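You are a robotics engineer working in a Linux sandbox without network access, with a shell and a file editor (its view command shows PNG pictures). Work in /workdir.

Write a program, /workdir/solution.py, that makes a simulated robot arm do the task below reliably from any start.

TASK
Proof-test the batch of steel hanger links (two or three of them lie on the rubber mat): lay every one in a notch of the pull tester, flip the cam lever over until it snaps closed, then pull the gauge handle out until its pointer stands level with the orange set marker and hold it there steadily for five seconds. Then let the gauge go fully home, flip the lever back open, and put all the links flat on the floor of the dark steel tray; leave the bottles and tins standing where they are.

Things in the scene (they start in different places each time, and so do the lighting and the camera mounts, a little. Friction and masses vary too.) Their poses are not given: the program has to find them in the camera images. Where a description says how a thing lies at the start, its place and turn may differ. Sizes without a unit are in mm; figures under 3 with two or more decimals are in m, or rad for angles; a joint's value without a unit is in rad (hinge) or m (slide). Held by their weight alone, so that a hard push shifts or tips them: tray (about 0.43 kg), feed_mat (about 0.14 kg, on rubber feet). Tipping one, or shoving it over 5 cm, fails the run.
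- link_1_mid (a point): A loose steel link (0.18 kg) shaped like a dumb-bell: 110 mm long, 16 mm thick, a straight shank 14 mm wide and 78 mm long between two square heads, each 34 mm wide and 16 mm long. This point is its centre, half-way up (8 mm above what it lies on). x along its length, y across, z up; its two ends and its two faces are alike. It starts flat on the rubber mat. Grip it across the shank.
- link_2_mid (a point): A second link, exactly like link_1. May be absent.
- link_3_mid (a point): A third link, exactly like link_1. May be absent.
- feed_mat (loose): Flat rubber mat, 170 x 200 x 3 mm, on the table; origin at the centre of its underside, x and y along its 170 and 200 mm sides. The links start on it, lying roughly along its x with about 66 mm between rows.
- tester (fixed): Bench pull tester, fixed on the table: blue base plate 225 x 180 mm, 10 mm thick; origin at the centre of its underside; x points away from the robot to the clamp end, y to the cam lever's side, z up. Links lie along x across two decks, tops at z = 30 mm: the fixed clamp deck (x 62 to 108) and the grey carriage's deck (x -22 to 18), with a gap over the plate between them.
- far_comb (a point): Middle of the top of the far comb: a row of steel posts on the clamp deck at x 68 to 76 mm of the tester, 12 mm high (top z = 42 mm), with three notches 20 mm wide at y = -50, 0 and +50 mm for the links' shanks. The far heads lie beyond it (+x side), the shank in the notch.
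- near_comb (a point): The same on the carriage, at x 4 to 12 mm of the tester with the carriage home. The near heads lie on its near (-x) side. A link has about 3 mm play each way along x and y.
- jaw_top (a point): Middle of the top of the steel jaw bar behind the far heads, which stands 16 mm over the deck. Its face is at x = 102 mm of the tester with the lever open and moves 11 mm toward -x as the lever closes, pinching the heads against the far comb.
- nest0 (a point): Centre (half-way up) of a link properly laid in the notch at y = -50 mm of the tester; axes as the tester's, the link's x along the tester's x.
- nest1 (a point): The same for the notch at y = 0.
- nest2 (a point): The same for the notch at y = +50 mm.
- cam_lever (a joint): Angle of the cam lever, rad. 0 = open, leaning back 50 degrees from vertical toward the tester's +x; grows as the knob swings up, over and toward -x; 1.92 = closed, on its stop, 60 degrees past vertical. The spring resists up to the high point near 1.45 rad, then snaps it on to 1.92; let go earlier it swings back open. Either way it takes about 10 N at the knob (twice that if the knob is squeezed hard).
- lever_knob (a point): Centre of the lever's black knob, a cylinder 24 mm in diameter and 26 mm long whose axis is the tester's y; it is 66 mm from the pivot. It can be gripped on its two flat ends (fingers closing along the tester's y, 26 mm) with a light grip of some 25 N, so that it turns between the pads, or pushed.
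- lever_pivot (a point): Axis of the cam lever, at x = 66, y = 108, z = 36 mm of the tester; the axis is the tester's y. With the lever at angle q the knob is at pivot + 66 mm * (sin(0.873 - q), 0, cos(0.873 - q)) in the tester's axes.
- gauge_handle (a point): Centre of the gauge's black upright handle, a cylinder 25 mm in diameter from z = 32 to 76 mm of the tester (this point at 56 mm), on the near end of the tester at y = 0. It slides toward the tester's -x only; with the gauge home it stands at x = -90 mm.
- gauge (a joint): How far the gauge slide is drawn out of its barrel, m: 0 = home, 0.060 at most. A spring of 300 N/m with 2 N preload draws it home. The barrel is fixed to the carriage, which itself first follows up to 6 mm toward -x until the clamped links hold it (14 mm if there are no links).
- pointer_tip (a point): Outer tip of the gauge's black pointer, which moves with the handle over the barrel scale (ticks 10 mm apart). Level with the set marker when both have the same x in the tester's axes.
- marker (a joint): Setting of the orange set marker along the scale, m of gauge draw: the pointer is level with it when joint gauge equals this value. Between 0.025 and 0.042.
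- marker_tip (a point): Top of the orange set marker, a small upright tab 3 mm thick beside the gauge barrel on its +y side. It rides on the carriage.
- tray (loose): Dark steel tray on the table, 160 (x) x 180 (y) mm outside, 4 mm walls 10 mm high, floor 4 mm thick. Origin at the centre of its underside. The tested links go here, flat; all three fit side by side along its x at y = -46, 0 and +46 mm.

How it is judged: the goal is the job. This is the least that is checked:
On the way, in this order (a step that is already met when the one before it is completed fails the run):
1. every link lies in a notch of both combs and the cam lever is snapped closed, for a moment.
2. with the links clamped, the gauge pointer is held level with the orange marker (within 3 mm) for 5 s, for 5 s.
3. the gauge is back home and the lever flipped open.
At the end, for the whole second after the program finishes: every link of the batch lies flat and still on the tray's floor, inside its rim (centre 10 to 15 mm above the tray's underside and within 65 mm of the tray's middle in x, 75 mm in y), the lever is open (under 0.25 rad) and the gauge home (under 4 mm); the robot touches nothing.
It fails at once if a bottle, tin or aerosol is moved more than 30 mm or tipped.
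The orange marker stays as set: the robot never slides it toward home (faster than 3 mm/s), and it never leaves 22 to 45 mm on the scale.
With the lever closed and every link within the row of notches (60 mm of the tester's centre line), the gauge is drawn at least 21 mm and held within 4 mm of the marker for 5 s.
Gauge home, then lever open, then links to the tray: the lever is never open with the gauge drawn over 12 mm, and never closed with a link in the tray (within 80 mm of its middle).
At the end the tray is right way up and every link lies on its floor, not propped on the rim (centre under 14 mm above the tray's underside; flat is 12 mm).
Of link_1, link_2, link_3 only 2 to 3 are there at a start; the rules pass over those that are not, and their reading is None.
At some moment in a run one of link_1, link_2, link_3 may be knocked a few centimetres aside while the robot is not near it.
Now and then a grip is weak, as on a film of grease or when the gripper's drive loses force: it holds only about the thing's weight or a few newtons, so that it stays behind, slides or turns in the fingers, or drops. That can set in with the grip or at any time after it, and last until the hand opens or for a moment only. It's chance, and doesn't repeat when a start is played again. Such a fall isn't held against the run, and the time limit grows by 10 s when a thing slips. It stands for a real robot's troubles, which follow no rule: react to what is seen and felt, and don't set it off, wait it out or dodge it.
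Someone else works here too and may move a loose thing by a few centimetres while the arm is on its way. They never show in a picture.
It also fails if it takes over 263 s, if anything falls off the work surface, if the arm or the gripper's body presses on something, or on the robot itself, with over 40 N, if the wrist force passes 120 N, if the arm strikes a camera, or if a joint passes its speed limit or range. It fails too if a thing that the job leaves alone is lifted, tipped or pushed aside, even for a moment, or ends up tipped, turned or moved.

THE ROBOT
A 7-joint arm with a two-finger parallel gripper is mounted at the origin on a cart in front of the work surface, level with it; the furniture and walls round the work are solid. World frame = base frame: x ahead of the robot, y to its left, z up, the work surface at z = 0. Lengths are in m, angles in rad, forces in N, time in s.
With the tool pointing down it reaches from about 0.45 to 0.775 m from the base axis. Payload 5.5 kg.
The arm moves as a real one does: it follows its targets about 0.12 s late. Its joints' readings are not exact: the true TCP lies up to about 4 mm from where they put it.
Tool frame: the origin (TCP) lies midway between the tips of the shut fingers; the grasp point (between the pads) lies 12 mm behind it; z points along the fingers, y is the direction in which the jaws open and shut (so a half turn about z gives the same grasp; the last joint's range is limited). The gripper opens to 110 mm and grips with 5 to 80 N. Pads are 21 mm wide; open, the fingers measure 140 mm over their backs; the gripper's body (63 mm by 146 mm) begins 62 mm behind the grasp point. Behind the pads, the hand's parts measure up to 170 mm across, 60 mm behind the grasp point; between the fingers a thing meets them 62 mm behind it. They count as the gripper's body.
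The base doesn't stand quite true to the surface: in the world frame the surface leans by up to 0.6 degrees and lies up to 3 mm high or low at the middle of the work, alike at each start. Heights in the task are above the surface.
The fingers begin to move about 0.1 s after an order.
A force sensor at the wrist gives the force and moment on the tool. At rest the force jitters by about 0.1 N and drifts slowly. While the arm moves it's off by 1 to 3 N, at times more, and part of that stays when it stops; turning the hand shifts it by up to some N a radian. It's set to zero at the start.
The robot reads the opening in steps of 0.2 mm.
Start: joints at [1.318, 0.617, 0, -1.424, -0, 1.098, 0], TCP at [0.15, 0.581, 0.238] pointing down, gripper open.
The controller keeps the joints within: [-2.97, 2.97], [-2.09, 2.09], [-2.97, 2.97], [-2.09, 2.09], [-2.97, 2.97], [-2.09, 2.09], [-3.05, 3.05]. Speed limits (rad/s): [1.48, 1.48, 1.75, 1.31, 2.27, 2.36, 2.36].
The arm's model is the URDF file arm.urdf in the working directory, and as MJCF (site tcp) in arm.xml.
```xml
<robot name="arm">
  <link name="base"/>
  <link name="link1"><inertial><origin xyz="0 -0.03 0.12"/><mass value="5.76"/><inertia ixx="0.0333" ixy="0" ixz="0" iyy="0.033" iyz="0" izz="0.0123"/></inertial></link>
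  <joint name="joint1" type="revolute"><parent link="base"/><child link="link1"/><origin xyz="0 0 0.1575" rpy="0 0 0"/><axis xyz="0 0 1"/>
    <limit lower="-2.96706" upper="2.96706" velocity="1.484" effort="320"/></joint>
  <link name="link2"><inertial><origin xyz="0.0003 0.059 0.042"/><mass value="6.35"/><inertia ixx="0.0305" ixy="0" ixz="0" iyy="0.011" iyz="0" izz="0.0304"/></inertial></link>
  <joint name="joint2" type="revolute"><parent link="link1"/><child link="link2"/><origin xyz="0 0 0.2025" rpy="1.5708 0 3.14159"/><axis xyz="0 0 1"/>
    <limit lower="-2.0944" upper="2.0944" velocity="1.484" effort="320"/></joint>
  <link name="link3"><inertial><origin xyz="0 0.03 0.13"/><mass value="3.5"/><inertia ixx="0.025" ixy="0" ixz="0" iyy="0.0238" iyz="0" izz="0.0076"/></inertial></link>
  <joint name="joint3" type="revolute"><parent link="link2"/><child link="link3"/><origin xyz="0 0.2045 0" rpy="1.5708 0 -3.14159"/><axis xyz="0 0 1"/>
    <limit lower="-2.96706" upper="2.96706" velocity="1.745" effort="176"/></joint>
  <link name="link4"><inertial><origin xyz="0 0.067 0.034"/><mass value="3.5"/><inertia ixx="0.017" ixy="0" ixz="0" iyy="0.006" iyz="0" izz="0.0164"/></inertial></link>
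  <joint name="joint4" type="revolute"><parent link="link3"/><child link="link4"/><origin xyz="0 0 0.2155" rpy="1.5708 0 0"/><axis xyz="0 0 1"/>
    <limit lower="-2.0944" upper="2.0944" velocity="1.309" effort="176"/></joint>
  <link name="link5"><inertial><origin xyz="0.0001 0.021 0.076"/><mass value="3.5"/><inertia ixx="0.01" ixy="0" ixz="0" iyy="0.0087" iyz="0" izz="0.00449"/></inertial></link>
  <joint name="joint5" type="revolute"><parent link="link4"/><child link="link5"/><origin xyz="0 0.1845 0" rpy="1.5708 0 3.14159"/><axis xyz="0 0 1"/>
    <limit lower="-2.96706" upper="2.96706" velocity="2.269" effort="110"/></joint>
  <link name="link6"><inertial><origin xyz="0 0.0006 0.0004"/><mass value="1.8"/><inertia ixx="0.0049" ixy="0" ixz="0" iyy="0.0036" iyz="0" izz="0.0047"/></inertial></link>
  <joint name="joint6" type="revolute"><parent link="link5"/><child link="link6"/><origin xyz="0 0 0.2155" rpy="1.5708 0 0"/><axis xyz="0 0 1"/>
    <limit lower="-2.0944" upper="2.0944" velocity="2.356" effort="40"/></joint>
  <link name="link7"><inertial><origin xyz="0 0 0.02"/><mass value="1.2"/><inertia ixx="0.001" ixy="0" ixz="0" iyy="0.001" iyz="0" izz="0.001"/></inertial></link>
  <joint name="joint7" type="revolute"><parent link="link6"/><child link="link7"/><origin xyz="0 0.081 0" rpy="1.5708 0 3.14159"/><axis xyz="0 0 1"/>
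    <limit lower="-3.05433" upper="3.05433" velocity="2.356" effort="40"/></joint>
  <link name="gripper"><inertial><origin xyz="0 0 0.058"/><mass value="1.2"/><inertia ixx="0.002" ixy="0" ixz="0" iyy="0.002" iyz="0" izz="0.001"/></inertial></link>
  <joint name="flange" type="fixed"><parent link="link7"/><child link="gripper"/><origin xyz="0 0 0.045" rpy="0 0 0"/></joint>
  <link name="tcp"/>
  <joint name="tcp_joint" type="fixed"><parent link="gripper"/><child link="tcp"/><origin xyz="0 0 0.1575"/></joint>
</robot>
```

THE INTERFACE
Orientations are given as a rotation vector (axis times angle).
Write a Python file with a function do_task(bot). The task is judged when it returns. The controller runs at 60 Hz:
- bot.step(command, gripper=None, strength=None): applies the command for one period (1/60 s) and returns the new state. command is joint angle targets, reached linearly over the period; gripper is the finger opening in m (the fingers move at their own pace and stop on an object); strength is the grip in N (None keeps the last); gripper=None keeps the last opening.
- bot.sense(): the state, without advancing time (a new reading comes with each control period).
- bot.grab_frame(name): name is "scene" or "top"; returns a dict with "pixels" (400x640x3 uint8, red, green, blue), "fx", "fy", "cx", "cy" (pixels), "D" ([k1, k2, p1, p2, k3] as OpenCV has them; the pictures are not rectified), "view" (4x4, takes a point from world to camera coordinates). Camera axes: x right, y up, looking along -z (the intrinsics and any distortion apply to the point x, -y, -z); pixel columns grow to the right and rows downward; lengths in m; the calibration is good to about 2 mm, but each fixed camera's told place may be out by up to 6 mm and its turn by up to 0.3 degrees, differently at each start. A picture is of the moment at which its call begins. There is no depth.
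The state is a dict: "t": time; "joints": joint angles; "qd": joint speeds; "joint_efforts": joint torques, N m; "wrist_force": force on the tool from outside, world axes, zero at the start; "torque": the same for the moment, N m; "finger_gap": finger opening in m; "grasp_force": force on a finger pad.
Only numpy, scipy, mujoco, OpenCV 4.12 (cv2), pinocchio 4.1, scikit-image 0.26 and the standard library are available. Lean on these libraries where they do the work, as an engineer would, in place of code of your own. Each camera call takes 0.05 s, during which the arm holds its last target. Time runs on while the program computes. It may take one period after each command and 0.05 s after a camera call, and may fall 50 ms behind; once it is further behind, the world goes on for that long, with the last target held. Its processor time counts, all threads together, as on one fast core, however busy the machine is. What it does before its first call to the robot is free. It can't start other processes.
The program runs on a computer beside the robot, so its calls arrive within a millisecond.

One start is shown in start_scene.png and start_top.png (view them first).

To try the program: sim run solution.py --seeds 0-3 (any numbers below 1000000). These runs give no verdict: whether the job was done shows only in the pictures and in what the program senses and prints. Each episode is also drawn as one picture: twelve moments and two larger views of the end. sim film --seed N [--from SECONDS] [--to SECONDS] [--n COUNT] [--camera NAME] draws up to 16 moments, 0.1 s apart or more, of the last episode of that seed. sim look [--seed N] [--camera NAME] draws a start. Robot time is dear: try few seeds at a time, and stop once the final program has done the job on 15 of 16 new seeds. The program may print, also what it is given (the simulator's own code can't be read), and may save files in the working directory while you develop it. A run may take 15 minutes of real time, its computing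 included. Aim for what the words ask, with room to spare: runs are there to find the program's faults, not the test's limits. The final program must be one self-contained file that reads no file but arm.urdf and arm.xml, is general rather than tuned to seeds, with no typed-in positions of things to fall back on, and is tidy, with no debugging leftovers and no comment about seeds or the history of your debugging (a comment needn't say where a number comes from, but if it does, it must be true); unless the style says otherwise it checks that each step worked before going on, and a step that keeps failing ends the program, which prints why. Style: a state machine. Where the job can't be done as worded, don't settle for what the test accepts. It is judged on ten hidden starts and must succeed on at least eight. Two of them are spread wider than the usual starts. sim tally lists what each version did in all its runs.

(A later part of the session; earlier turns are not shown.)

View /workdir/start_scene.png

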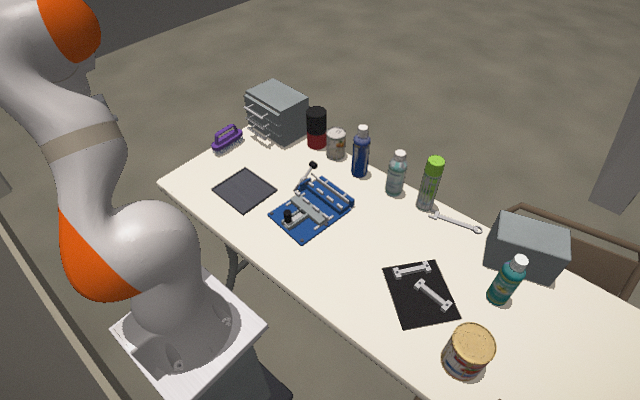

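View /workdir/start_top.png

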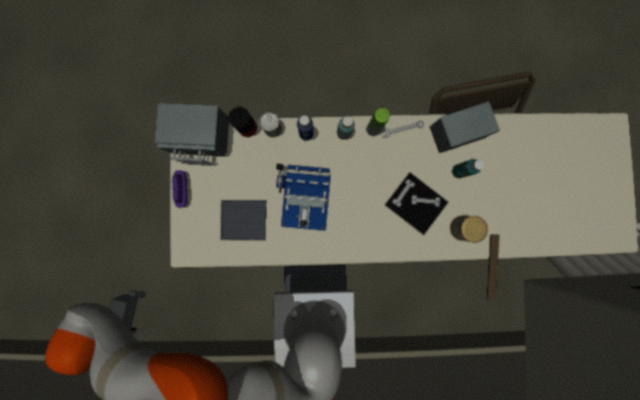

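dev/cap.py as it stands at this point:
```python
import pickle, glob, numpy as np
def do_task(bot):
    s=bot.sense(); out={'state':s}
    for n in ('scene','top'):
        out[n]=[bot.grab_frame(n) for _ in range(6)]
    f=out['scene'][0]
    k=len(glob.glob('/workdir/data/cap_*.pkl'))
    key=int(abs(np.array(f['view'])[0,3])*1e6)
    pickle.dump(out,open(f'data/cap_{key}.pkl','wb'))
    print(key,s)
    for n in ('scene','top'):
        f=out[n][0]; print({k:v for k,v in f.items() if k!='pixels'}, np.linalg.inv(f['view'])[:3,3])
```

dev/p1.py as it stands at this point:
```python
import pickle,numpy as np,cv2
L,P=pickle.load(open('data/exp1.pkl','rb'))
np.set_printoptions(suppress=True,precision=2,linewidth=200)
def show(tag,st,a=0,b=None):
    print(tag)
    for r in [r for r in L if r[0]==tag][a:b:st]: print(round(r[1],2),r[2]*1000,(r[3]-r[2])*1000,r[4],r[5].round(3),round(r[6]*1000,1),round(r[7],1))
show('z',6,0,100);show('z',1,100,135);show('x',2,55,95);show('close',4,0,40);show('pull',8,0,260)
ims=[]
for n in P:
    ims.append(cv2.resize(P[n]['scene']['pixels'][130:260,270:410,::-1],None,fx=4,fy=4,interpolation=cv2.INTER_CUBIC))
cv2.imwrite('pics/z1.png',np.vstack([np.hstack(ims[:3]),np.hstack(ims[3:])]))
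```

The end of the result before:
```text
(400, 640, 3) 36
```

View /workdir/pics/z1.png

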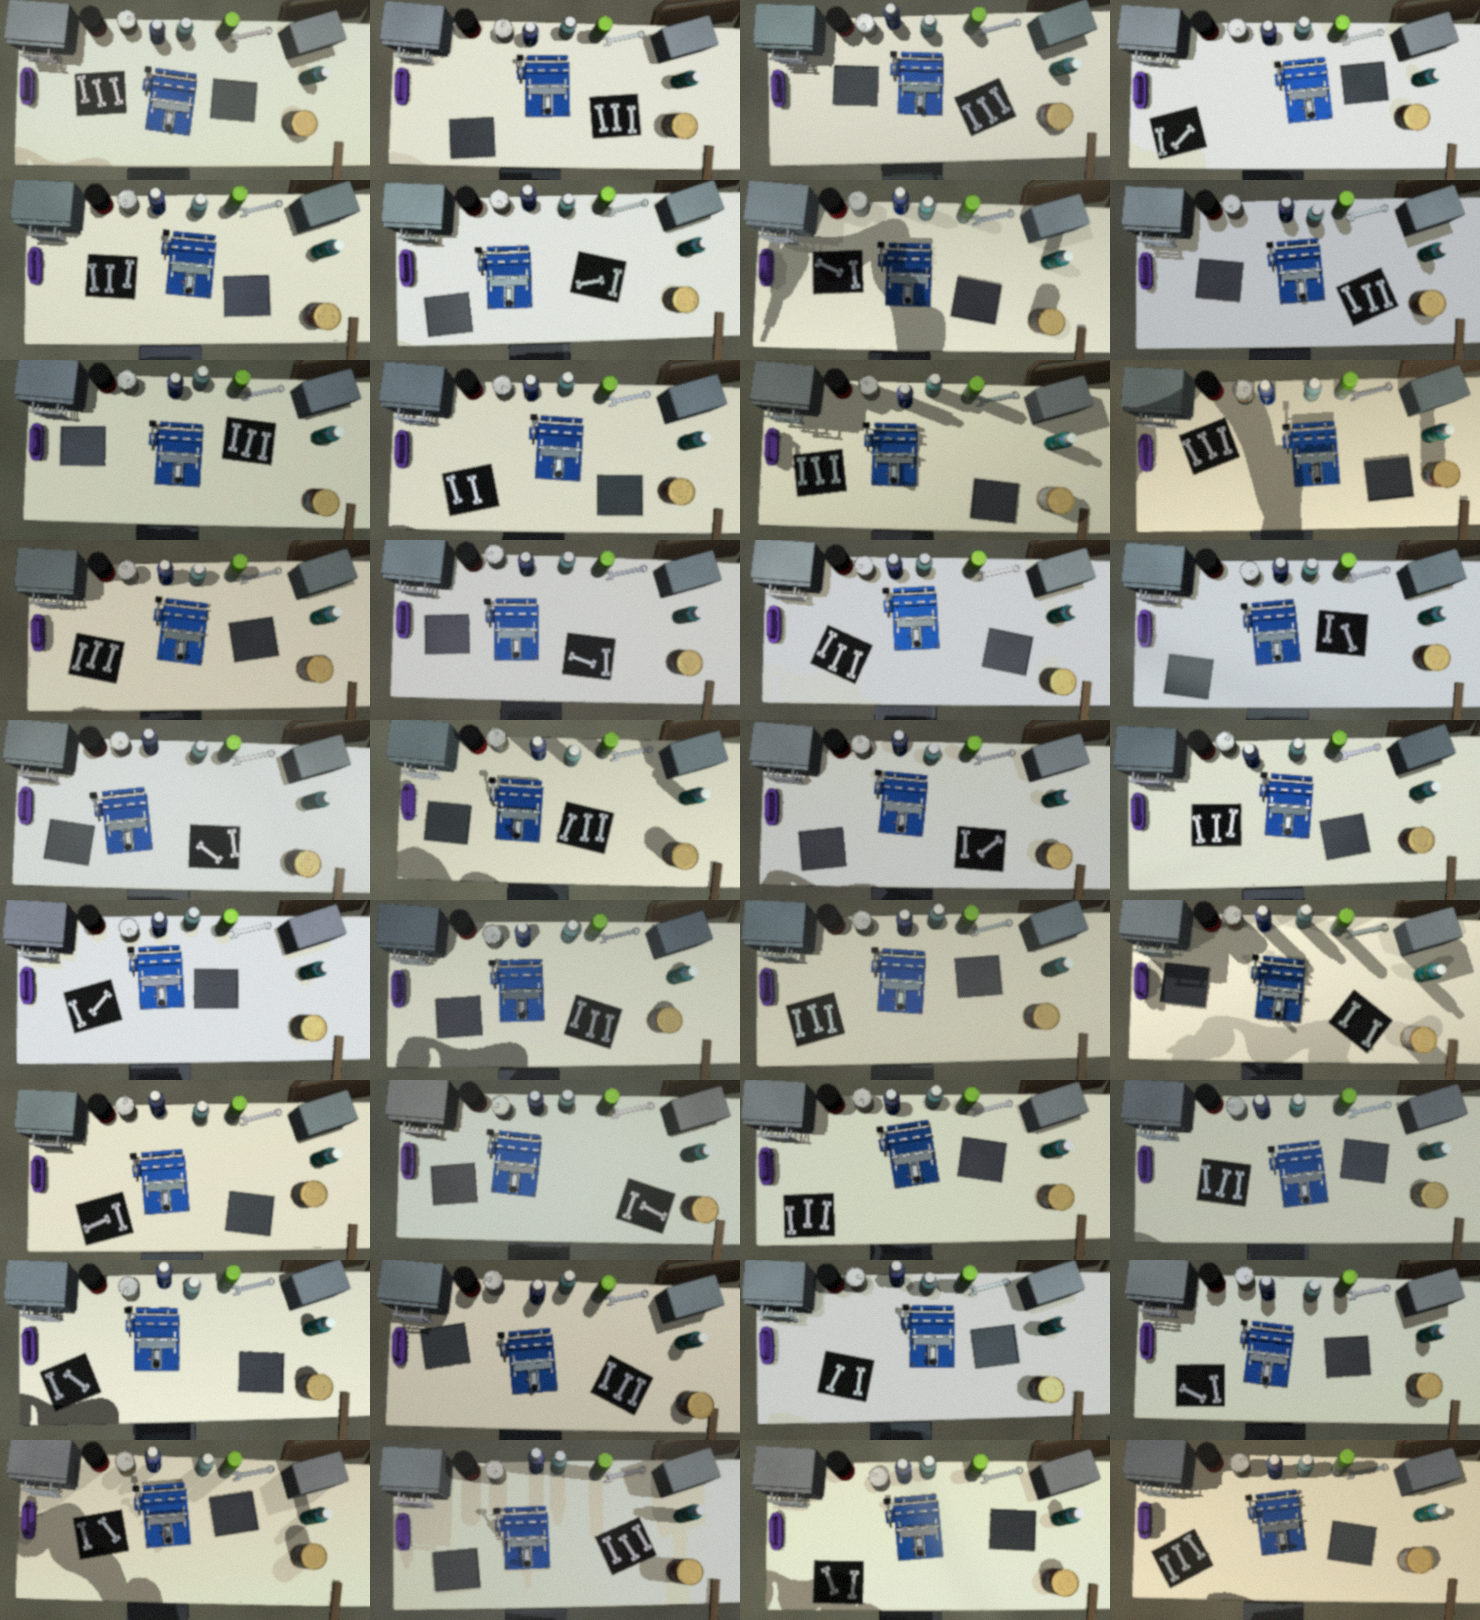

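```bash
cd /workdir; cat > dev/cap.py <<'E'
import pickle, numpy as np
def do_task(bot):
    out={n:[bot.grab_frame(n) for _ in range(3)] for n in ('scene','top')}
    key=int(abs(np.array(out['scene'][0]['view'])[0,3])*1e7)
    pickle.dump(out,open(f'data/cap_{key}.pkl','wb')); print('KEY',key)
E
sim run dev/cap.py --seeds 103,105,106,110,111,115,116,121,123,125,128,129,132,134 > /tmp/o; tail -3 /tmp/o; awk '/^seed/{s=$2; sub(":","",s)} /KEY/{print "mv data/cap_"$2".pkl data/seed"s".pkl"}' /tmp/o | sh; ls data
cat > solution.py <<'E'
"""Proof-test a batch of hanger links on the bench pull tester.

The cameras find the tester, the mat, the tray and the links. Touch then ties the
tester, and through it both cameras, to the arm's own coordinates. A state machine
(class Job) does the work and looks at the bench again after every link it moves.
Lengths are in m and angles in rad unless a comment says otherwise.
"""
import itertools
from collections import Counter
from typing import NamedTuple

import cv2
import mujoco
import numpy as np
from scipy.interpolate import CubicSpline
from scipy.optimize import minimize
from scipy.spatial.transform import Rotation

MM = 0.001
UP = np.array([0.0, 0.0, 1.0])

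# The things, each in its own frame.
LINK_THICK, SHANK_WIDTH = 0.016, 0.014
MAT_SIZE, MAT_THICK, MAT_ROWS = (0.170, 0.200), 0.003, (0.0, -0.066, 0.066)
TRAY_SIZE, TRAY_FLOOR, TRAY_ROWS = (0.160, 0.180), 0.004, (0.0, -0.044, 0.044)
PLATE_Z, DECK_Z, JAW_Z = 0.010, 0.030, 0.046
CLAMP_DECK_X, NEST_X, NOTCHES = 0.062, 0.040, (0.0, -0.050, 0.050)
PIVOT, LEVER_ARM, LEVER_LEAN = (0.066, 0.108, 0.036), 0.066, 0.873
LEVER_OPEN, LEVER_CLOSED, KNOB_LENGTH = 0.0, 1.92, 0.026
HANDLE_X, HANDLE_GRIP_Z, HANDLE_DIAMETER = -0.090, 0.062, 0.025
POINTER_X, MARKER_Y, MARKER_Z = -0.032, 0.027, 0.030
MARKER_RANGE, CARRIAGE_TRAVEL = (0.025, 0.042), 0.006
GAUGE_PRELOAD, GAUGE_RATE = 2.0, 300.0

# The tester as boxes (x0, x1, y0, y1, z0, z1 in mm, is it blue), in painting order.
POSTS = ((60, 85), (10, 40), (-40, -10), (-85, -60))
TESTER_BOXES = [
    (-112.5, 112.5, -90, 90, 0, 10, True),
    (112, 132, -82, 82, 10, 44, True),
    (102, 110, -85, 85, 30, 46, False),
    (62, 102, -85, 85, 10, 30, True),
    *[(68, 76, *post, 30, 42, False) for post in POSTS],
    *[(-45, 41, y - 4, y + 4, 14, 22, False) for y in (70, -70)],
    (-22, 18, -75, 75, 12, 30, False),
    *[(4, 12, *post, 30, 42, False) for post in POSTS],
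    (-105, -22, -20, 20, 12, 30, False),
    (-101, -79, -11, 11, 32, 76, False),
]
LEVER_BOX = (18, 130, 90, 122, 0, 90, False)
MARKER_BOX = (-80, -52, 20, 34, 10, 44, False)

# The robot.
DT = 1 / 60
JOINT_SPEEDS = 0.7 * np.array([1.48, 1.48, 1.75, 1.31, 2.27, 2.36, 2.36])
SHOULDER, WRIST_TO_TCP, WRIST_REACH = np.array([0.0, 0.0, 0.36]), 0.2835, (0.418, 0.805)
PAD_DEPTH, PAD_HALF, FINGER_THICK = 0.012, 0.0105, 0.015
CARRY_Z, TRAVEL_Z = 0.105, 0.26
TOUCH_FORCE, BUMP_FORCE = 5.0, 25.0
TIP_CLEARANCE = 0.0015

MAX_FAILURES = 5


class StepFailed(Exception):
    """A step did not have the effect it should have had."""


# ------------------------------------------------------------------------- geometry

class Pose(NamedTuple):
    """Place and turn of a thing on the bench."""
    x: float
    y: float
    yaw: float

    @property
    def axes(self):
        c, s = np.cos(self.yaw), np.sin(self.yaw)
        return np.array([[c, s, 0.0], [-s, c, 0.0], [0.0, 0.0, 1.0]])

    def at(self, x=0.0, y=0.0, z=0.0):
        """World coordinates of points given in this frame."""
        return np.stack(np.broadcast_arrays(x, y, z), -1) @ self.axes + (self.x, self.y, 0.0)

    def local(self, points):
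        """The x and the y of world points in this frame."""
        flat = (np.asarray(points)[..., :2] - self[:2]) @ self.axes[:2, :2].T
        return flat[..., 0], flat[..., 1]

    def shifted(self, x=0.0, y=0.0):
        return Pose(*self.at(x, y)[:2], self.yaw)

    def matches(self, other, dx, dy, dyaw):
        x, y = self.local(other.at())
        return abs(x) < dx and abs(y) < dy and abs(half_turn(other.yaw - self.yaw)) < dyaw


def half_turn(angle):
    """The angle nearest zero that differs from the given one by half turns."""
    return (angle + np.pi / 2) % np.pi - np.pi / 2


def box_distance(x, y, half_x, half_y):
    """Distance outside a centred rectangle along its axes; negative inside."""
    return np.maximum(np.abs(x) - half_x, np.abs(y) - half_y)


def link_distance(x, y):
    return np.minimum(box_distance(x, y, 0.040, 0.007), box_distance(np.abs(x) - 0.047, y, 0.008, 0.017))


def tester_distance(tester, points):
    x, y = tester.local(points)
    return np.minimum(box_distance(x - 0.010, y, 0.1225, 0.090),
                      box_distance(x - 0.074, y - 0.106, 0.056, 0.016))


def slab_distance(pose, size, points):
    return box_distance(*pose.local(points), size[0] / 2, size[1] / 2)


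def link_points(links):
    """World points that cover the given links."""
    x, y = np.meshgrid(np.linspace(-0.0549, 0.0549, 45), np.linspace(-0.0169, 0.0169, 13))
    inside = link_distance(x, y) < 0
    return np.concatenate([link.at(x[inside], y[inside]) for link in links] + [np.empty((0, 3))])


def link_clearance(link, others):
    return link_distance(*link.local(link_points(others))).min(initial=1.0)


def tester_points(tester, above):
    """World points that cover the parts of the tester standing higher than `above`."""
    return np.concatenate([
        tester.at(*np.mgrid[x0:x1 + 1:2, y0:y1 + 1:2] * MM).reshape(-1, 3)
        for x0, x1, y0, y1, _, top, _ in TESTER_BOXES + [LEVER_BOX, MARKER_BOX] if top * MM > above
    ] + [np.empty((0, 3))])


class Grip(NamedTuple):
    """Where along the shank to grip, how wide to open, and the room that leaves."""
    room: float
    along: float
    opening: float


def best_grip(link, obstacles):
    x, y = link.local(obstacles)
    grips = []
    for along, opening in itertools.product((0, 0.012, -0.012, 0.022, -0.022), (0.05, 0.04, 0.032, 0.024)):
        outside = box_distance(x - along, y, PAD_HALF, opening / 2 + FINGER_THICK).min(initial=1.0)
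        inside = (opening - SHANK_WIDTH) / 2
        grips.append(Grip(min(outside, inside) - 0.3 * abs(along), along, opening))
    return max(grips)


def tool(yaw, lean=0.0):
    """Tool pointing down with the jaws across heading `yaw`, its wrist leant toward that heading."""
    return Rotation.from_euler("yz", [np.pi + lean, yaw]).as_matrix()


# --------------------------------------------------------------------------- vision

# Pictures are resampled to a plan of the arm's workspace, level with the top of a link on the mat.
CELL, PLAN_Z = 0.002, MAT_THICK + LINK_THICK
PLAN_X, PLAN_Y = np.arange(0.28, 0.82, CELL), np.arange(-0.58, 0.58, CELL)
PLAN = Pose(0.0, 0.0, 0.0).at(*np.meshgrid(PLAN_X, PLAN_Y, indexing="ij"), PLAN_Z)
ALL_YAWS = np.radians(np.arange(-90, 90, 5))


class Camera:
    def __init__(self, bot, name, blur):
        self.bot, self.name, self.blur = bot, name, blur
        self.shift = np.zeros(3)
        self.frame = None

    def shoot(self, count):
        """The mean of several pictures."""
        frames = [self.bot.grab_frame(self.name) for _ in range(count)]
        self.frame = frames[0]
        return np.mean([frame["pixels"] for frame in frames], axis=0, dtype=np.float32)

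    @property
    def centre(self):
        return np.linalg.inv(self.frame["view"])[:3, 3] + self.shift

    def sample(self, picture, points):
        """Colours of the picture at a two-dimensional array of world points."""
        frame = self.frame
        x, y, z = np.moveaxis((points - self.centre) @ np.asarray(frame["view"])[:3, :3].T, -1, 0)
        x, y = -x / z, y / z
        k1, k2, p1, p2, k3 = frame["D"]
        r2 = x * x + y * y
        radial = 1 + r2 * (k1 + r2 * (k2 + r2 * k3))
        u = frame["fx"] * (x * radial + 2 * p1 * x * y + p2 * (r2 + 2 * x * x)) + frame["cx"]
        v = frame["fy"] * (y * radial + 2 * p2 * x * y + p1 * (r2 + 2 * y * y)) + frame["cy"]
        return cv2.remap(picture, u.astype(np.float32), v.astype(np.float32), cv2.INTER_CUBIC)

    def along_rays(self, points, z):
        """Where the lines of sight through the points cross height z."""
        rays = points - self.centre
        return self.centre + rays * (z - self.centre[2]) / rays[..., 2:]

    def lift(self, pose, z):
        """The true pose of a thing that was found in the plan but lies at height z."""
        return Pose(*self.along_rays(pose.at(z=PLAN_Z), z)[:2], pose.yaw)


def kernel_grid(reach):
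    ticks = np.arange(-round(reach / CELL), round(reach / CELL) + 1) * CELL
    return np.meshgrid(ticks, ticks, indexing="ij")


def disc(diameter):
    return cv2.getStructuringElement(cv2.MORPH_ELLIPSE, (round(diameter / CELL) | 1,) * 2)


def search(field, kernel, yaws, allowed=True):
    """The cell and the yaw at which the kernel correlates best with a field on the plan."""
    middle, best = len(kernel) // 2, []
    for yaw in yaws:
        turn = cv2.getRotationMatrix2D((middle, middle), np.degrees(yaw), 1.0)
        turned = cv2.warpAffine(kernel.astype(np.float32), turn, kernel.shape)
        scores = np.where(allowed, cv2.filter2D(field, -1, turned, borderType=cv2.BORDER_CONSTANT), -np.inf)
        cell = np.unravel_index(np.argmax(scores), scores.shape)
        best.append((scores[cell], Pose(*PLAN[cell][:2], yaw)))
    return max(best)[1]


def refine(field, kernel, pose):
    """The correlation peak next to `pose`, to a fraction of a cell, and its height."""
    middle = len(kernel) // 2
    unit = np.array([CELL, CELL, 0.03])

    def cost(step):
        trial = Pose(*(pose + step * unit))
        corner = (trial.at(-middle * CELL, -middle * CELL) - PLAN[0, 0]) / CELL
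        warp = np.c_[trial.axes[:2, :2], corner[1::-1]]
        patch = cv2.warpAffine(field, warp, kernel.shape, flags=cv2.INTER_CUBIC | cv2.WARP_INVERSE_MAP)
        return -np.sum(patch * kernel)

    fit = minimize(cost, np.zeros(3), method="Nelder-Mead",
                   options={"initial_simplex": np.eye(4, 3), "xatol": 0.02, "fatol": np.inf})
    return Pose(*(pose + fit.x * unit)), -fit.fun


def tester_kernel(camera, pose):
    """The blue of the tester as this camera sees it; the moving clamp and lever are left out."""
    x, y = kernel_grid(0.18)
    fine = 4
    canvas = np.zeros(np.multiply(x.shape, fine), np.uint8)
    for *box, blue in TESTER_BOXES:
        corners = np.array(list(itertools.product(box[0:2], box[2:4], box[4:6]))) * MM
        cx, cy = pose.local(camera.along_rays(pose.at(*corners.T), PLAN_Z))
        cells = ((np.c_[cy, cx] - x[0, 0]) / CELL + 0.5) * fine - 0.5
        cv2.fillConvexPoly(canvas, cv2.convexHull(np.round(cells * 16).astype(np.int32)), 255 * blue, shift=4)
    share = cv2.resize(canvas.astype(np.float32) / 255, x.shape, interpolation=cv2.INTER_AREA)
    share = cv2.GaussianBlur(share, (0, 0), camera.blur / CELL)
    kernel = share - cv2.GaussianBlur(share, (0, 0), 0.008 / CELL)
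    kernel[(x > 0.092) | ((x > -0.030) & (np.abs(y) > 0.062))] = 0
    return kernel / np.sum(kernel * share)


def find_tester(camera, picture, guess=None):
    plan = camera.sample(picture, PLAN)
    red, blue = plan[..., 0], plan[..., 2]
    field = np.clip((blue - red) / (blue + red + 10), 0, 1)
    typical = np.median(field[field > 0.2]) if (field > 0.2).any() else 1.0
    field = np.clip(field / typical, 0, 1)
    field = 1.6 * field / (1 + 0.6 * field)     # the paler neighbour outweighs the blue in a mixed pixel
    yaws = np.radians(np.arange(-45, 46, 3))
    if guess is None:
        x, y = kernel_grid(0.16)
        guess = search(field, (box_distance(x, y, 0.1125, 0.090) < 0) - 0.3, [0.0])
    else:
        yaws = [guess.yaw]
    near = np.hypot(*guess.local(PLAN)) < 0.04
    pose = search(field, tester_kernel(camera, guess), yaws, near)
    pose, score = refine(field, tester_kernel(camera, pose), pose)
    if score < 0.5:
        raise StepFailed(f"the {camera.name} camera does not show the tester")
    return pose


def find_slab(plan, size, allowed):
    """A dark rectangle. Edges are normalised, so that they count alike in light and in shade."""
    grey = plan.mean(axis=2)
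    high, low = cv2.dilate(grey, disc(0.022)), cv2.erode(grey, disc(0.022))
    field = (grey - (high + low) / 2) / np.maximum(high - low, 0.25 * high + 1)
    distance = box_distance(*kernel_grid(0.15), size[0] / 2, size[1] / 2)
    kernel = distance * np.exp(-0.5 * (distance / 0.004) ** 2)
    kernel /= np.abs(kernel).sum()
    pose, score = refine(field, kernel, search(field, kernel, ALL_YAWS, allowed))
    if score < 0.12:
        raise StepFailed("the mat or the tray is not to be seen")
    return pose


def normalised(contrast, floor):
    """Share of each cell that is covered, taking the strongest contrast nearby as full cover."""
    return np.clip(contrast / np.maximum(cv2.dilate(contrast, disc(0.016)), floor), 0, 1)


def find_links(cover, most):
    """Up to `most` dumb-bells in a map of how much of each cell a link covers."""
    distance = link_distance(*kernel_grid(0.07))
    shape = np.clip(0.5 - distance / 0.009, 0, 1)
    halo = np.exp(-0.5 * ((distance - 0.006) / 0.003) ** 2)
    kernel = shape - 0.6 * halo
    kernel /= np.sum(kernel * shape)
    cover, links = cover.copy(), []
    while len(links) < most:
        link, score = refine(cover, kernel, search(cover, kernel, ALL_YAWS))
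        if score < 0.42:
            break
        links.append(link._replace(yaw=half_turn(link.yaw)))
        cover[link_distance(*link.local(PLAN)) < 0.003] = 0
    return links


class Bench:
    """What the cameras know of the bench. The arm has to be parked for a look."""

    def __init__(self, bot):
        self.top, self.scene = Camera(bot, "top", 0.0035), Camera(bot, "scene", 0.002)
        self.first = {camera: camera.shoot(count) for camera, count in ((self.top, 6), (self.scene, 2))}
        seen_top = find_tester(self.top, self.first[self.top])
        seen_scene = find_tester(self.scene, self.first[self.scene], seen_top)
        self.seen = {self.top: seen_top, self.scene: seen_scene}
        self.tester = None
        self.anchor(Pose(*np.mean([seen_top, seen_scene], axis=0)))
        self.marker = self.read_marker()
        self.mat, self.tray = self.find_mat_and_tray()
        self.links = self.locate_links(self.first, 3)
        self.batch = len(self.links)
        if self.batch < 2:
            raise StepFailed("fewer than two links are to be seen")

    def anchor(self, tester):
        """Take this as the tester's true pose and move both cameras to agree."""
        self.tester = tester
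        for camera, seen in self.seen.items():
            camera.shift = tester.at() - seen.at()

    def find_mat_and_tray(self):
        plan = self.top.sample(self.first[self.top], PLAN)
        free = (tester_distance(self.tester, PLAN) > 0.06) & (np.hypot(PLAN[..., 0], PLAN[..., 1]) < 0.78)
        one = find_slab(plan, MAT_SIZE, free)
        other = find_slab(plan, MAT_SIZE, free & (slab_distance(one, MAT_SIZE, PLAN) > 0.06))
        tray, mat = sorted((one, other), key=lambda slab: np.std(np.log1p(
            np.abs(plan[slab_distance(slab, MAT_SIZE, PLAN) < -0.03, 0]))))
        return self.follow(plan, mat, MAT_SIZE), self.follow(plan, tray, TRAY_SIZE)

    def follow(self, plan, pose, size):
        """The mat or the tray, which may have been moved a little from `pose`."""
        return self.top.lift(find_slab(plan, size, np.hypot(*pose.local(PLAN)) < 0.09), 0.004)

    def look(self):
        pictures = {self.top: self.top.shoot(3), self.scene: self.scene.shoot(1)}
        plan = self.top.sample(pictures[self.top], PLAN)
        self.mat = self.follow(plan, self.mat, MAT_SIZE)
        self.tray = self.follow(plan, self.tray, TRAY_SIZE)
        self.links = self.locate_links(pictures, self.batch)

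    def link_cover(self, pictures):
        """Steel shows best in red: as thin and bright on the mat and the tray, as new on the
        tester, and as both thin and new on the pale table."""
        now, before = ({camera: camera.sample(picture, PLAN) for camera, picture in source.items()}
                       for source in (pictures, self.first))
        red = now[self.top][..., 0]
        to_tester = tester_distance(self.tester, PLAN)
        to_slab = np.minimum(slab_distance(self.mat, MAT_SIZE, PLAN), slab_distance(self.tray, TRAY_SIZE, PLAN))
        contrast = cv2.morphologyEx(red, cv2.MORPH_TOPHAT, disc(0.034)) * (to_slab < 0)
        contrast = np.where(to_tester < 0, red - before[self.top][..., 0], contrast)
        cover = normalised(contrast, 30.0)
        for camera in pictures:
            red = now[camera][..., 0]
            thin = cv2.morphologyEx(red, cv2.MORPH_BLACKHAT, disc(0.050))
            contrast = np.minimum(thin, before[camera][..., 0] - red) + 0.0
            behind_tester = tester_distance(self.tester, camera.along_rays(PLAN, JAW_Z)) < 0
            table = (to_tester > 0) & (to_slab > 0) & ~behind_tester
            cover = np.maximum(cover, np.clip(contrast / 25.0, 0, 1) * table)
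        return cover

    def locate_links(self, pictures, most):
        links = find_links(self.link_cover(pictures), most)
        return [self.top.lift(link, JAW_Z) if tester_distance(self.tester, link.at()) < 0 else link
                for link in links]

    def read_marker(self):
        """The marker's setting, from where it breaks the blue of the plate beside the barrel."""
        settings = np.arange(0.012, 0.056, 0.00025)
        x, y = np.meshgrid(POINTER_X - settings, MARKER_Y + np.arange(0, 0.0051, 0.001), indexing="ij")
        pose = self.tester._replace(yaw=self.seen[self.top].yaw)
        red, _, blue = self.top.sample(self.first[self.top], pose.at(x, y, MARKER_Z)).mean(axis=1).T
        signal = red - np.median(red / blue) * blue
        possible = np.abs(settings - np.mean(MARKER_RANGE)) < np.ptp(MARKER_RANGE) / 2 + 0.003
        peak = np.argmax(np.where(possible, signal, -np.inf))
        if signal[peak] < 6:
            raise StepFailed("the set marker is not to be seen")
        weights = np.clip(signal - 0.4 * signal[peak], 0, None) * (np.abs(settings - settings[peak]) < 0.008)
        return float(np.clip(np.average(settings, weights=weights), *MARKER_RANGE))


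# ------------------------------------------------------------------------------ arm

def smooth(u):
    """Share of a move done after share u of its time; the top speed is 1.5 times the mean."""
    speed = np.sin(np.pi / 2 * np.clip(3 * np.minimum(u, 1 - u), 0, 1)) ** 2
    return np.cumsum(speed) / speed.sum()


def within_reach(position, rotation):
    """The rotation, tilted by as little as it takes to bring the wrist within the elbow's range."""
    to_tcp, fingers = position - SHOULDER, rotation[:, 2]
    span = np.linalg.norm(to_tcp)
    reach = np.linalg.norm(to_tcp - WRIST_TO_TCP * fingers)
    have, want = (np.arccos(np.clip((span ** 2 + WRIST_TO_TCP ** 2 - r ** 2) / (2 * span * WRIST_TO_TCP), -1, 1))
                  for r in (reach, np.clip(reach, *WRIST_REACH)))
    axis = np.cross(to_tcp, fingers)
    return Rotation.from_rotvec(axis / np.linalg.norm(axis) * (want - have)).as_matrix() @ rotation


class Arm:
    def __init__(self, bot):
        self.bot = bot
        self.model = mujoco.MjModel.from_xml_path("arm.xml")
        self.data = mujoco.MjData(self.model)
        self.state = bot.sense()
        self.target = np.array(self.state["joints"])
        self.parked = self.target.copy()

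    def forward(self, joints):
        self.data.qpos[:] = joints
        mujoco.mj_kinematics(self.model, self.data)
        return self.data.site_xpos[0].copy(), self.data.site_xmat[0].reshape(3, 3).copy()

    def inverse(self, position, rotation, joints):
        """Joint angles near the given ones; the third joint is left alone, which keeps the elbow up."""
        rotation = within_reach(position, rotation)
        joints, jacobian = joints.copy(), np.zeros((6, 7))
        for _ in range(80):
            now, turned = self.forward(joints)
            error = np.r_[position - now, cv2.Rodrigues(rotation @ turned.T)[0].ravel()]
            if np.abs(error).max() < 2e-5:
                if np.all(np.abs(joints) < self.model.jnt_range[:, 1] - 0.015):
                    return joints
                break
            mujoco.mj_comPos(self.model, self.data)
            mujoco.mj_jacSite(self.model, self.data, jacobian[:3], jacobian[3:], 0)
            jacobian[:, 2] = 0
            step = jacobian.T @ np.linalg.solve(jacobian @ jacobian.T + 1e-6 * np.eye(6), error)
            joints += step / max(1.0, np.abs(step).max() / 0.2)
        raise StepFailed(f"{np.round(position, 3)} is out of reach")

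    @property
    def aim(self):
        """The commanded position and rotation of the tool."""
        return self.forward(self.target)

    @property
    def position(self):
        return self.forward(self.state["joints"])[0]

    @property
    def gap(self):
        return self.state["finger_gap"]

    @property
    def force(self):
        return np.asarray(self.state["wrist_force"])

    def step(self, joints=None, opening=None, strength=None):
        if joints is not None:
            self.target = joints
        self.state = self.bot.step(self.target, opening, strength)

    def rest(self, seconds):
        """Stand still; returns the mean wrist force over the last tenth of a second."""
        forces = []
        for _ in range(round(seconds / DT)):
            self.step()
            forces.append(self.force)
        return np.mean(forces[-6:], axis=0)

    def fingers(self, opening, strength=None, wait=True):
        self.step(None, opening, strength)
        if wait:
            self.rest(0.25 + abs(self.gap - opening) / 0.25)

    def path(self, poses):
        """A joint-space curve over 0..1 from the present target through the tool poses."""
        knots = [self.target]
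        for position, rotation in poses:
            knots.append(self.inverse(position, rotation, knots[-1]))
        return CubicSpline(np.linspace(0, 1, len(knots)), knots)

    def line(self, position, rotation=None):
        start, turned = self.aim
        turn = np.zeros(3) if rotation is None else Rotation.from_matrix(rotation @ turned.T).as_rotvec()
        return self.path([(start + u * (position - start), Rotation.from_rotvec(u * turn).as_matrix() @ turned)
                          for u in np.linspace(0, 1, 9)[1:]])

    def run(self, curve, seconds, limit=BUMP_FORCE, held=None):
        """Follow a curve. Stops and fails on a bump, or when a thing `held` wide leaves the fingers."""
        rates = np.abs(curve(np.linspace(0, 1, 50), 1)).max(axis=0)
        seconds = max(seconds, 1.5 * np.max(rates / JOINT_SPEEDS))
        unloaded = self.force
        for joints in curve(smooth(np.linspace(0, 1, round(seconds / DT) + 2))):
            self.step(joints)
            if np.linalg.norm(self.force - unloaded) > limit:
                self.stop()
                raise StepFailed("the hand bumped into something")
            if held is not None and abs(self.gap - held) > 0.004:
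                self.stop()
                raise StepFailed("the grip was lost")

    def stop(self, joints=None):
        """Draw the target, which runs ahead of the arm, back to the arm or to the given joints."""
        goal = np.array(self.state["joints"]) if joints is None else joints
        count = int(np.max(np.abs(goal - self.target) / JOINT_SPEEDS) / DT) + 1
        for joints in np.linspace(self.target, goal, count + 1)[1:]:
            self.step(joints)
        self.rest(0.15)

    def move(self, position, rotation=None, speed=0.2, **guards):
        distance = np.linalg.norm(position - self.aim[0])
        self.run(self.line(position, rotation), 0.25 + distance / speed, **guards)

    def rise(self, z):
        position = self.aim[0]
        if position[2] < z - MM:
            self.move(np.r_[position[:2], z])

    def swing(self, goal):
        """A long move to the goal joints that arches over the clutter."""
        over = []
        for joints in (self.target, goal):
            position, rotation = self.forward(joints)
            over.append(self.inverse(np.r_[position[:2], max(position[2], TRAVEL_Z)], rotation, joints))
        u = np.linspace(0, 1, 12)[:, None]
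        arch = (1 - u) ** 3 * self.target + 3 * u * (1 - u) * ((1 - u) * over[0] + u * over[1]) + u ** 3 * goal
        arch[:, [0, 6]] = (1 - u) * self.target[[0, 6]] + u * goal[[0, 6]]
        self.run(CubicSpline(u.ravel(), arch), 1.2, limit=2 * BUMP_FORCE)

    def go(self, position, rotation):
        """Get to a pose above the work, by a swing if it is far off."""
        if np.linalg.norm(position - self.aim[0]) < 0.25:
            self.move(position, rotation)
            return
        guess = self.parked.copy()
        guess[0] = np.arctan2(position[1], position[0])
        self.swing(self.inverse(position, rotation, guess))

    def park(self):
        self.swing(self.parked)
        self.rest(0.25)

    def touch(self, direction, distance, speed=0.016):
        """Feel along a line. Returns the point of contact, having backed off it, or None."""
        curve = self.line(self.aim[0] + direction * distance)
        unloaded = self.rest(0.2)
        shares = np.linspace(0, 1, round(distance / speed / DT) + 2)
        for joints in curve(np.r_[shares, np.ones(10)]):
            self.step(joints)
            if (unloaded - self.force) @ direction > TOUCH_FORCE:
                contact, rotation = self.position, self.aim[1]
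                self.stop(self.inverse(contact - direction * TIP_CLEARANCE, rotation, self.target))
                return contact
        return None


# -------------------------------------------------------------------------- the job

class Job:
    """The state machine. Each state is a method that returns the next state, or None when done."""

    # Places at which a link is tried, in mm from the middle of its notch.
    SEARCH = ((0, 0), (3.5, 0), (-3.5, 0), (7, 0), (-7, 0), (2, 3), (-2, 3), (-2, -3), (2, -3))

    def __init__(self, bot):
        self.bot, self.arm, self.bench = bot, Arm(bot), None
        self.surface = None         # height of the work surface at the tester
        self.seated = set()         # notches in which a link was felt to lie on the decks
        self.clamped = self.tested = False
        self.link = self.grip = None    # the link being moved, and the grip on it once it is held
        self.others = []

    def run(self):
        state, failures = self.survey, Counter()
        while state is not None:
            name = state.__name__
            try:
                state = state()
            except StepFailed as reason:
                failures[name] += 1
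                print(f"{self.bot.sense()['t']:.1f} s, {name}: {reason}")
                if failures[name] >= MAX_FAILURES:
                    print(f"Giving up: {name} failed {MAX_FAILURES} times.")
                    return
                state = self.survey if self.bench is None else self.recover
        print(f"All {self.bench.batch} links are tested and lie in the tray.")

    # ---- places

    def on_tester(self, x, y, z):
        return self.bench.tester.at(x, y, z + (self.surface or 0.0))

    def nest(self, notch):
        return self.bench.tester.shifted(NEST_X, notch)

    def notch_of(self, link):
        return next((notch for notch in NOTCHES if self.nest(notch).matches(link, 0.0055, 0.0045, 0.12)), None)

    def rest_of(self, link):
        return [other for other in self.bench.links if other is not link]

    def is_stored(self, link):
        in_row = any(self.bench.tray.shifted(0, row).matches(link, 0.013, 0.008, 0.12) for row in TRAY_ROWS)
        return in_row and link_clearance(link, self.rest_of(link)) > 0.002

    def lies_flat(self, link):
        """Whether the link is clear of all that could prop it up."""
        points = link_points([link])
        to_tray = slab_distance(self.bench.tray, TRAY_SIZE, points)
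        return (tester_distance(self.bench.tester, points).min() > 0
                and (to_tray.min() > 0 or to_tray.max() < -0.005)
                and link_clearance(link, self.rest_of(link)) > -MM)

    def free_place(self, places):
        """The first of the places at which the held link and the fingers clear the other links."""
        points = link_points(self.others)
        for place in places:
            x, y = place.local(points)
            fingers = box_distance(x - self.grip.along, y, PAD_HALF, 0.015 + FINGER_THICK)
            if np.minimum(link_distance(x, y), fingers).min(initial=1.0) > 0.003:
                return place
        return None

    # ---- states

    def survey(self):
        self.bench = Bench(self.bot)
        print(f"{self.bench.batch} links, marker at {self.bench.marker / MM:.1f} mm")
        return self.calibrate

    def calibrate(self):
        """Feel for the plate (z), the face of the clamp deck (x) and both sides of the handle (y)."""
        arm, tester = self.arm, self.bench.tester
        along, across, _ = tester.axes
        arm.fingers(0.0, 20, wait=False)
        arm.go(tester.at(NEST_X, 0, CARRY_Z), tool(tester.yaw))
        for x in NEST_X + np.array([0, -0.009, 0.009]):
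            arm.move(tester.at(x, 0, JAW_Z + 0.004))
            plate = arm.touch(-UP, 0.052)
            if plate is not None and plate[2] < PLATE_Z + 0.010:
                break
            arm.rise(JAW_Z + 0.004)
        else:
            raise StepFailed("the gap between the decks was not found")
        surface = plate[2] - PLATE_Z
        arm.move(plate + 0.010 * UP)
        deck = arm.touch(along, 0.028)
        if deck is None:
            raise StepFailed("the clamp deck was not felt")
        dx = tester.local(deck)[0] + PAD_HALF - CLAMP_DECK_X
        arm.move(deck - 0.005 * along)
        arm.rise(CARRY_Z)
        arm.fingers(0.056, wait=False)
        arm.move(tester.at(HANDLE_X + dx, 0, CARRY_Z))
        arm.move(tester.at(HANDLE_X + dx, 0, surface + 0.082))
        if arm.touch(-UP, 0.018, speed=0.025) is not None:
            raise StepFailed("a finger came down on the handle")
        play = arm.gap - HANDLE_DIAMETER
        left = arm.touch(across, play, speed=0.025)
        if left is None:
            raise StepFailed("the handle was not felt")
        arm.move(left - (play - 0.006) * across)
        right = arm.touch(-across, 0.012)
        if right is None or abs((left - right) @ across - play) > 0.003:
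            raise StepFailed("the handle does not feel as wide as it is")
        arm.move((left + right) / 2)
        arm.rise(CARRY_Z)
        self.surface = surface
        self.bench.anchor(tester.shifted(dx, tester.local((left + right) / 2)[1]))
        return self.look

    def look(self):
        """Park, find everything afresh, and choose what to do next."""
        bench = self.bench
        self.arm.park()
        bench.look()
        if len(bench.links) < bench.batch:
            raise StepFailed(f"only {len(bench.links)} of {bench.batch} links are to be seen")
        self.seated &= {self.notch_of(link) for link in bench.links}
        if self.tested:
            waiting = [link for link in bench.links if not self.is_stored(link)]
        else:
            waiting = [link for link in bench.links if self.notch_of(link) not in self.seated]
        if self.clamped:
            return self.open_lever if self.tested or waiting else self.pull
        if not waiting:
            return None if self.tested else self.close_lever
        self.link = max(waiting, key=self.priority)
        self.others = self.rest_of(self.link)
        return self.pick

    def priority(self, link):
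        """Links that lie in the way come first, then those with the most room for the fingers."""
        points = link_points([link])
        in_the_way = self.notch_of(link) not in self.seated and (
            tester_distance(self.bench.tester, points).min() < 0
            or slab_distance(self.bench.tray, TRAY_SIZE, points).min() < 0)
        return in_the_way, best_grip(link, link_points(self.rest_of(link))).room

    def pick(self):
        arm, link = self.arm, self.link
        notch, flat = self.notch_of(link), self.lies_flat(link)
        rotation = tool(link.yaw)
        arm.fingers(0.0, 20, wait=False)
        if notch in self.seated:
            top = DECK_Z + LINK_THICK
        elif flat:
            top = MAT_THICK + LINK_THICK
        else:
            arm.go(link.at(z=self.surface + CARRY_Z), rotation)
            contact = arm.touch(-UP, CARRY_Z + 0.008)
            if contact is None:
                raise StepFailed("nothing was felt where the link was seen")
            top = contact[2] - self.surface
            arm.rise(self.surface + CARRY_Z)
            if notch is not None and not self.tested and abs(top - DECK_Z - LINK_THICK) < 0.002:
                self.seated.add(notch)
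                return self.look
        self.seated.discard(notch)
        obstacles = np.r_[link_points(self.others), tester_points(self.bench.tester, top - 0.012)]
        grip = best_grip(link, obstacles)
        arm.fingers(grip.opening, wait=False)
        arm.go(link.at(grip.along, 0, self.surface + CARRY_Z), rotation)
        arm.move(link.at(grip.along, 0, self.surface + top + 0.008))
        # On the mat or the table the fingertips find the surface; elsewhere they stop just short of it.
        arm.touch(-UP, 0.008 + LINK_THICK + (0.012 if flat else -TIP_CLEARANCE))
        depth = self.surface + top - arm.position[2]
        if depth < (0.007 if flat else 0.005):
            raise StepFailed("a finger came down on something beside the link")
        arm.fingers(0.0, 70)
        if abs(arm.gap - SHANK_WIDTH) > 0.003:
            raise StepFailed(f"the fingers closed to {arm.gap / MM:.1f} mm, which is not the shank")
        self.grip = grip
        arm.move(arm.aim[0] + 0.016 * UP, speed=0.05, held=SHANK_WIDTH)
        arm.move(np.r_[arm.aim[0][:2], self.surface + max(CARRY_Z, top + 0.03)], held=SHANK_WIDTH)
        if self.tested:
            return self.store
        return self.insert if flat and abs(grip.along) < 0.015 else self.set_aside

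    def carry(self, place, z):
        """Bring the held link over a place and down until its underside is at height z."""
        position = place.at(self.grip.along, 0, self.surface + CARRY_Z)
        self.arm.move(position, tool(place.yaw), held=SHANK_WIDTH)
        self.arm.move(np.r_[position[:2], self.surface + z + TIP_CLEARANCE], speed=0.12, held=SHANK_WIDTH)

    def let_go(self):
        self.arm.fingers(0.030)
        self.grip = None
        self.arm.rise(self.surface + CARRY_Z)

    def lay_down(self, place):
        self.carry(place, 0.022)
        contact = self.arm.touch(-UP, 0.032)
        if contact is not None:
            self.arm.move(contact + 0.0003 * UP)
        self.let_go()
        if contact is None:
            raise StepFailed("the link was not felt to touch down")

    def insert(self):
        """Lower the link into a free notch, trying nearby when it comes to rest on a comb."""
        arm = self.arm
        nest = self.free_place([self.nest(notch) for notch in NOTCHES])
        if nest is None:
            return self.set_aside
        hover = JAW_Z + 0.003
        self.carry(nest, hover)
        floor = self.surface + TIP_CLEARANCE
        for dx, dy in self.SEARCH:
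            arm.move(nest.at(self.grip.along + dx * MM, dy * MM, floor + hover), held=SHANK_WIDTH)
            contact = arm.touch(-UP, hover - DECK_Z + 0.003)
            if contact is None:
                self.let_go()
                raise StepFailed("the link was not felt to touch the decks")
            height = contact[2] - floor - DECK_Z
            if height < 0.005:
                if abs(height) < 0.002:
                    self.seated.add(self.notch_of(nest))
                arm.move(contact + 0.0003 * UP)
                self.let_go()
                return self.look
            arm.rise(floor + hover)
        raise StepFailed("the link does not go into the notch")

    def store(self):
        place = self.free_place([self.bench.tray.shifted(0, row) for row in TRAY_ROWS])
        if place is None:
            return self.set_aside
        self.lay_down(place)
        return self.look

    def set_aside(self):
        """Lay the held link on the mat, from where it can be gripped squarely."""
        place = self.free_place([self.bench.mat.shifted(0, row) for row in MAT_ROWS])
        if place is None:
            raise StepFailed("there is no room on the mat")
        self.lay_down(place)
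        return self.look

    def recover(self):
        """After a failed step: get clear, and put down a link that is still in the hand."""
        arm = self.arm
        holding = self.grip is not None and abs(arm.gap - SHANK_WIDTH) < 0.004
        if not holding:
            self.grip = None
            arm.fingers(min(arm.gap + 0.012, 0.1), 20)
        position, rotation = arm.aim
        if position[2] < CARRY_Z:
            arm.move(position - 0.03 * rotation[:, 2], speed=0.05, limit=2 * BUMP_FORCE)
        arm.rise(CARRY_Z + 0.02)
        if holding:
            return self.set_aside
        return self.calibrate if self.surface is None else self.look

    def at_knob(self, angle):
        """The tool pose that grips the knob; near open the wrist leans away from the bottles behind."""
        rotation = tool(self.bench.tester.yaw, -0.25 * (1 - angle / LEVER_CLOSED))
        knob = PIVOT + LEVER_ARM * np.array([np.sin(LEVER_LEAN - angle), 0, np.cos(LEVER_LEAN - angle)])
        return self.on_tester(*knob) + (PAD_DEPTH - 0.002) * rotation[:, 2], rotation

    def grip_knob(self, angle):
        """Close the fingers where the knob is at this lever angle; returns whether it was there."""
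        arm = self.arm
        position, rotation = self.at_knob(angle)
        if np.linalg.norm(position - arm.aim[0]) > 0.01:
            arm.fingers(KNOB_LENGTH + 0.018, 25, wait=False)
            arm.go(position - 0.05 * rotation[:, 2], rotation)
        arm.move(position, rotation, speed=0.06)
        arm.fingers(0.0, 25)
        return abs(arm.gap - KNOB_LENGTH) < 0.002

    def throw_lever(self, start, end):
        """Carry the knob over, let it settle on its stop, and feel that it stayed there."""
        arm = self.arm
        if self.grip_knob(start):
            angles = np.linspace(start, end + 0.04 * np.sign(start - end), 17)[1:]
            arm.run(arm.path([self.at_knob(angle) for angle in angles]), 2.6, limit=60, held=KNOB_LENGTH)
            arm.rest(0.15)
        else:
            arm.fingers(KNOB_LENGTH + 0.018)
            arm.rise(self.surface + CARRY_Z + 0.015)
        arm.fingers(KNOB_LENGTH + 0.018)
        if not self.grip_knob(end):
            raise StepFailed("the lever did not stay over")
        arm.fingers(KNOB_LENGTH + 0.018)
        position, rotation = arm.aim
        arm.move(position - 0.05 * rotation[:, 2])

    def close_lever(self):
        self.throw_lever(LEVER_OPEN, LEVER_CLOSED)
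        self.clamped = True
        return self.look

    def open_lever(self):
        self.throw_lever(LEVER_CLOSED, LEVER_OPEN)
        self.clamped = False
        return self.look

    def handle_rotation(self):
        """A grip from the +y side, with one finger behind the handle and the marker left in the
        scene camera's view; turned further where the arm could not otherwise draw the handle out."""
        drawn = self.on_tester(HANDLE_X - CARRIAGE_TRAVEL - MARKER_RANGE[1], 0, HANDLE_GRIP_Z)
        for heading in np.radians([90, 80, 70, 60, 45]):
            rotation = tool(self.bench.tester.yaw + heading, 0.75)
            if np.allclose(within_reach(drawn + PAD_DEPTH * rotation[:, 2], rotation), rotation):
                break
        return rotation

    def pull(self):
        """Draw the handle until the pointer is level with the marker, hold, and ease it home."""
        arm, along = self.arm, self.bench.tester.axes[0]
        rotation = self.handle_rotation()
        fingers = rotation[:, 2]
        grasp = self.on_tester(HANDLE_X - 0.002, 0, HANDLE_GRIP_Z) + PAD_DEPTH * fingers
        arm.fingers(0.046, 20, wait=False)
        arm.go(grasp - 0.05 * fingers + 0.04 * UP, rotation)
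        arm.move(grasp - 0.035 * fingers)
        arm.move(grasp, speed=0.06)
        unloaded = arm.rest(0.2)
        arm.fingers(0.0, 60)
        width = arm.gap
        if abs(width - HANDLE_DIAMETER) > 0.002:
            raise StepFailed("the fingers did not close on the handle")
        home = arm.touch(along, 0.007, speed=0.005)
        if home is None:
            raise StepFailed("the gauge's home stop was not felt")
        try:
            arm.move(home - (CARRIAGE_TRAVEL + self.bench.marker) * along, speed=0.02, limit=40, held=width)
            self.hold(unloaded, width)
            self.tested = True
        finally:
            arm.move(home - 0.002 * along, speed=0.025, limit=40)
        arm.fingers(0.046)
        arm.move(grasp - 0.05 * fingers)
        arm.move(self.on_tester(HANDLE_X, 0.03, CARRY_Z + 0.02), tool(self.bench.tester.yaw))
        return self.open_lever

    def hold(self, unloaded, width):
        """Keep the proof load on for six seconds, watching the grip and the spring's pull."""
        arm, along = self.arm, self.bench.tester.axes[0]
        load = (arm.rest(0.3) - unloaded) @ along
        expected = GAUGE_PRELOAD + GAUGE_RATE * self.bench.marker
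        if abs(load - expected) > 4.0:
            raise StepFailed(f"the gauge pulls with {load:.1f} N instead of {expected:.1f} N")
        for _ in range(60):
            if abs((arm.rest(0.1) - unloaded) @ along - load) > 2.0 or abs(arm.gap - width) > MM:
                raise StepFailed("the handle slipped during the hold")
        print(f"Held {self.bench.marker / MM:.1f} mm ({load:.1f} N) for 6 s")


def do_task(bot):
    Job(bot).run()
E
cat > dev/off.py <<'E'
import sys,pickle,glob,re,time,numpy as np,cv2
sys.path.insert(0,'.')
import solution as S
class Fake:
    def __init__(s,d):s.d=d;s.i=0
    def grab_frame(s,n):s.i+=1;return s.d[n][s.i%len(s.d[n])]
sc=[];_r=S.refine
def r(*a):
    o=_r(*a);sc.append(round(float(o[1]),2));return o
S.refine=r
def draw(b,pic,cover=None):
    im=np.clip(b.top.sample(pic,S.PLAN)*1.3,0,255).astype(np.uint8)
    im=cv2.resize(im,None,fx=2,fy=2);P=cv2.resize(S.PLAN,None,fx=2,fy=2)
    for l in b.links: im[np.abs(S.link_distance(*l.local(P)))<.0005]=(255,0,0)
    im[np.abs(S.slab_distance(b.mat,S.MAT_SIZE,P))<.0006]=(0,255,0);im[np.abs(S.slab_distance(b.tray,S.TRAY_SIZE,P))<.0006]=(255,255,0)
    im[np.abs(S.tester_distance(b.tester,P))<.0006]=(255,0,255)
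    return np.ascontiguousarray(im[::-1,::-1,::-1])
if __name__=='__main__':
    ims=[]
    for f in sorted(glob.glob('data/seed*.pkl'),key=lambda f:int(re.findall(r'\d+',f)[0])):
        sc.clear();t=time.process_time()
        try: b=S.Bench(Fake(pickle.load(open(f,'rb'))))
        except S.StepFailed as e: print(f,e,sc);continue
        print(f[9:-4],b.batch,np.round(b.tester,4),np.round(np.subtract(b.seen[b.scene],b.seen[b.top])*1000,1),round(b.marker*1000,1),sc,round(time.process_time()-t,2))
        ims.append(cv2.resize(draw(b,b.first[b.top]),None,fx=.42,fy=.42,interpolation=cv2.INTER_AREA))
    while len(ims)%4: ims.append(ims[0]*0)
    cv2.imwrite('pics/z1.png',np.vstack([np.hstack(ims[i:i+4]) for i in range(0,len(ims),4)]))
E
python dev/off.py
```

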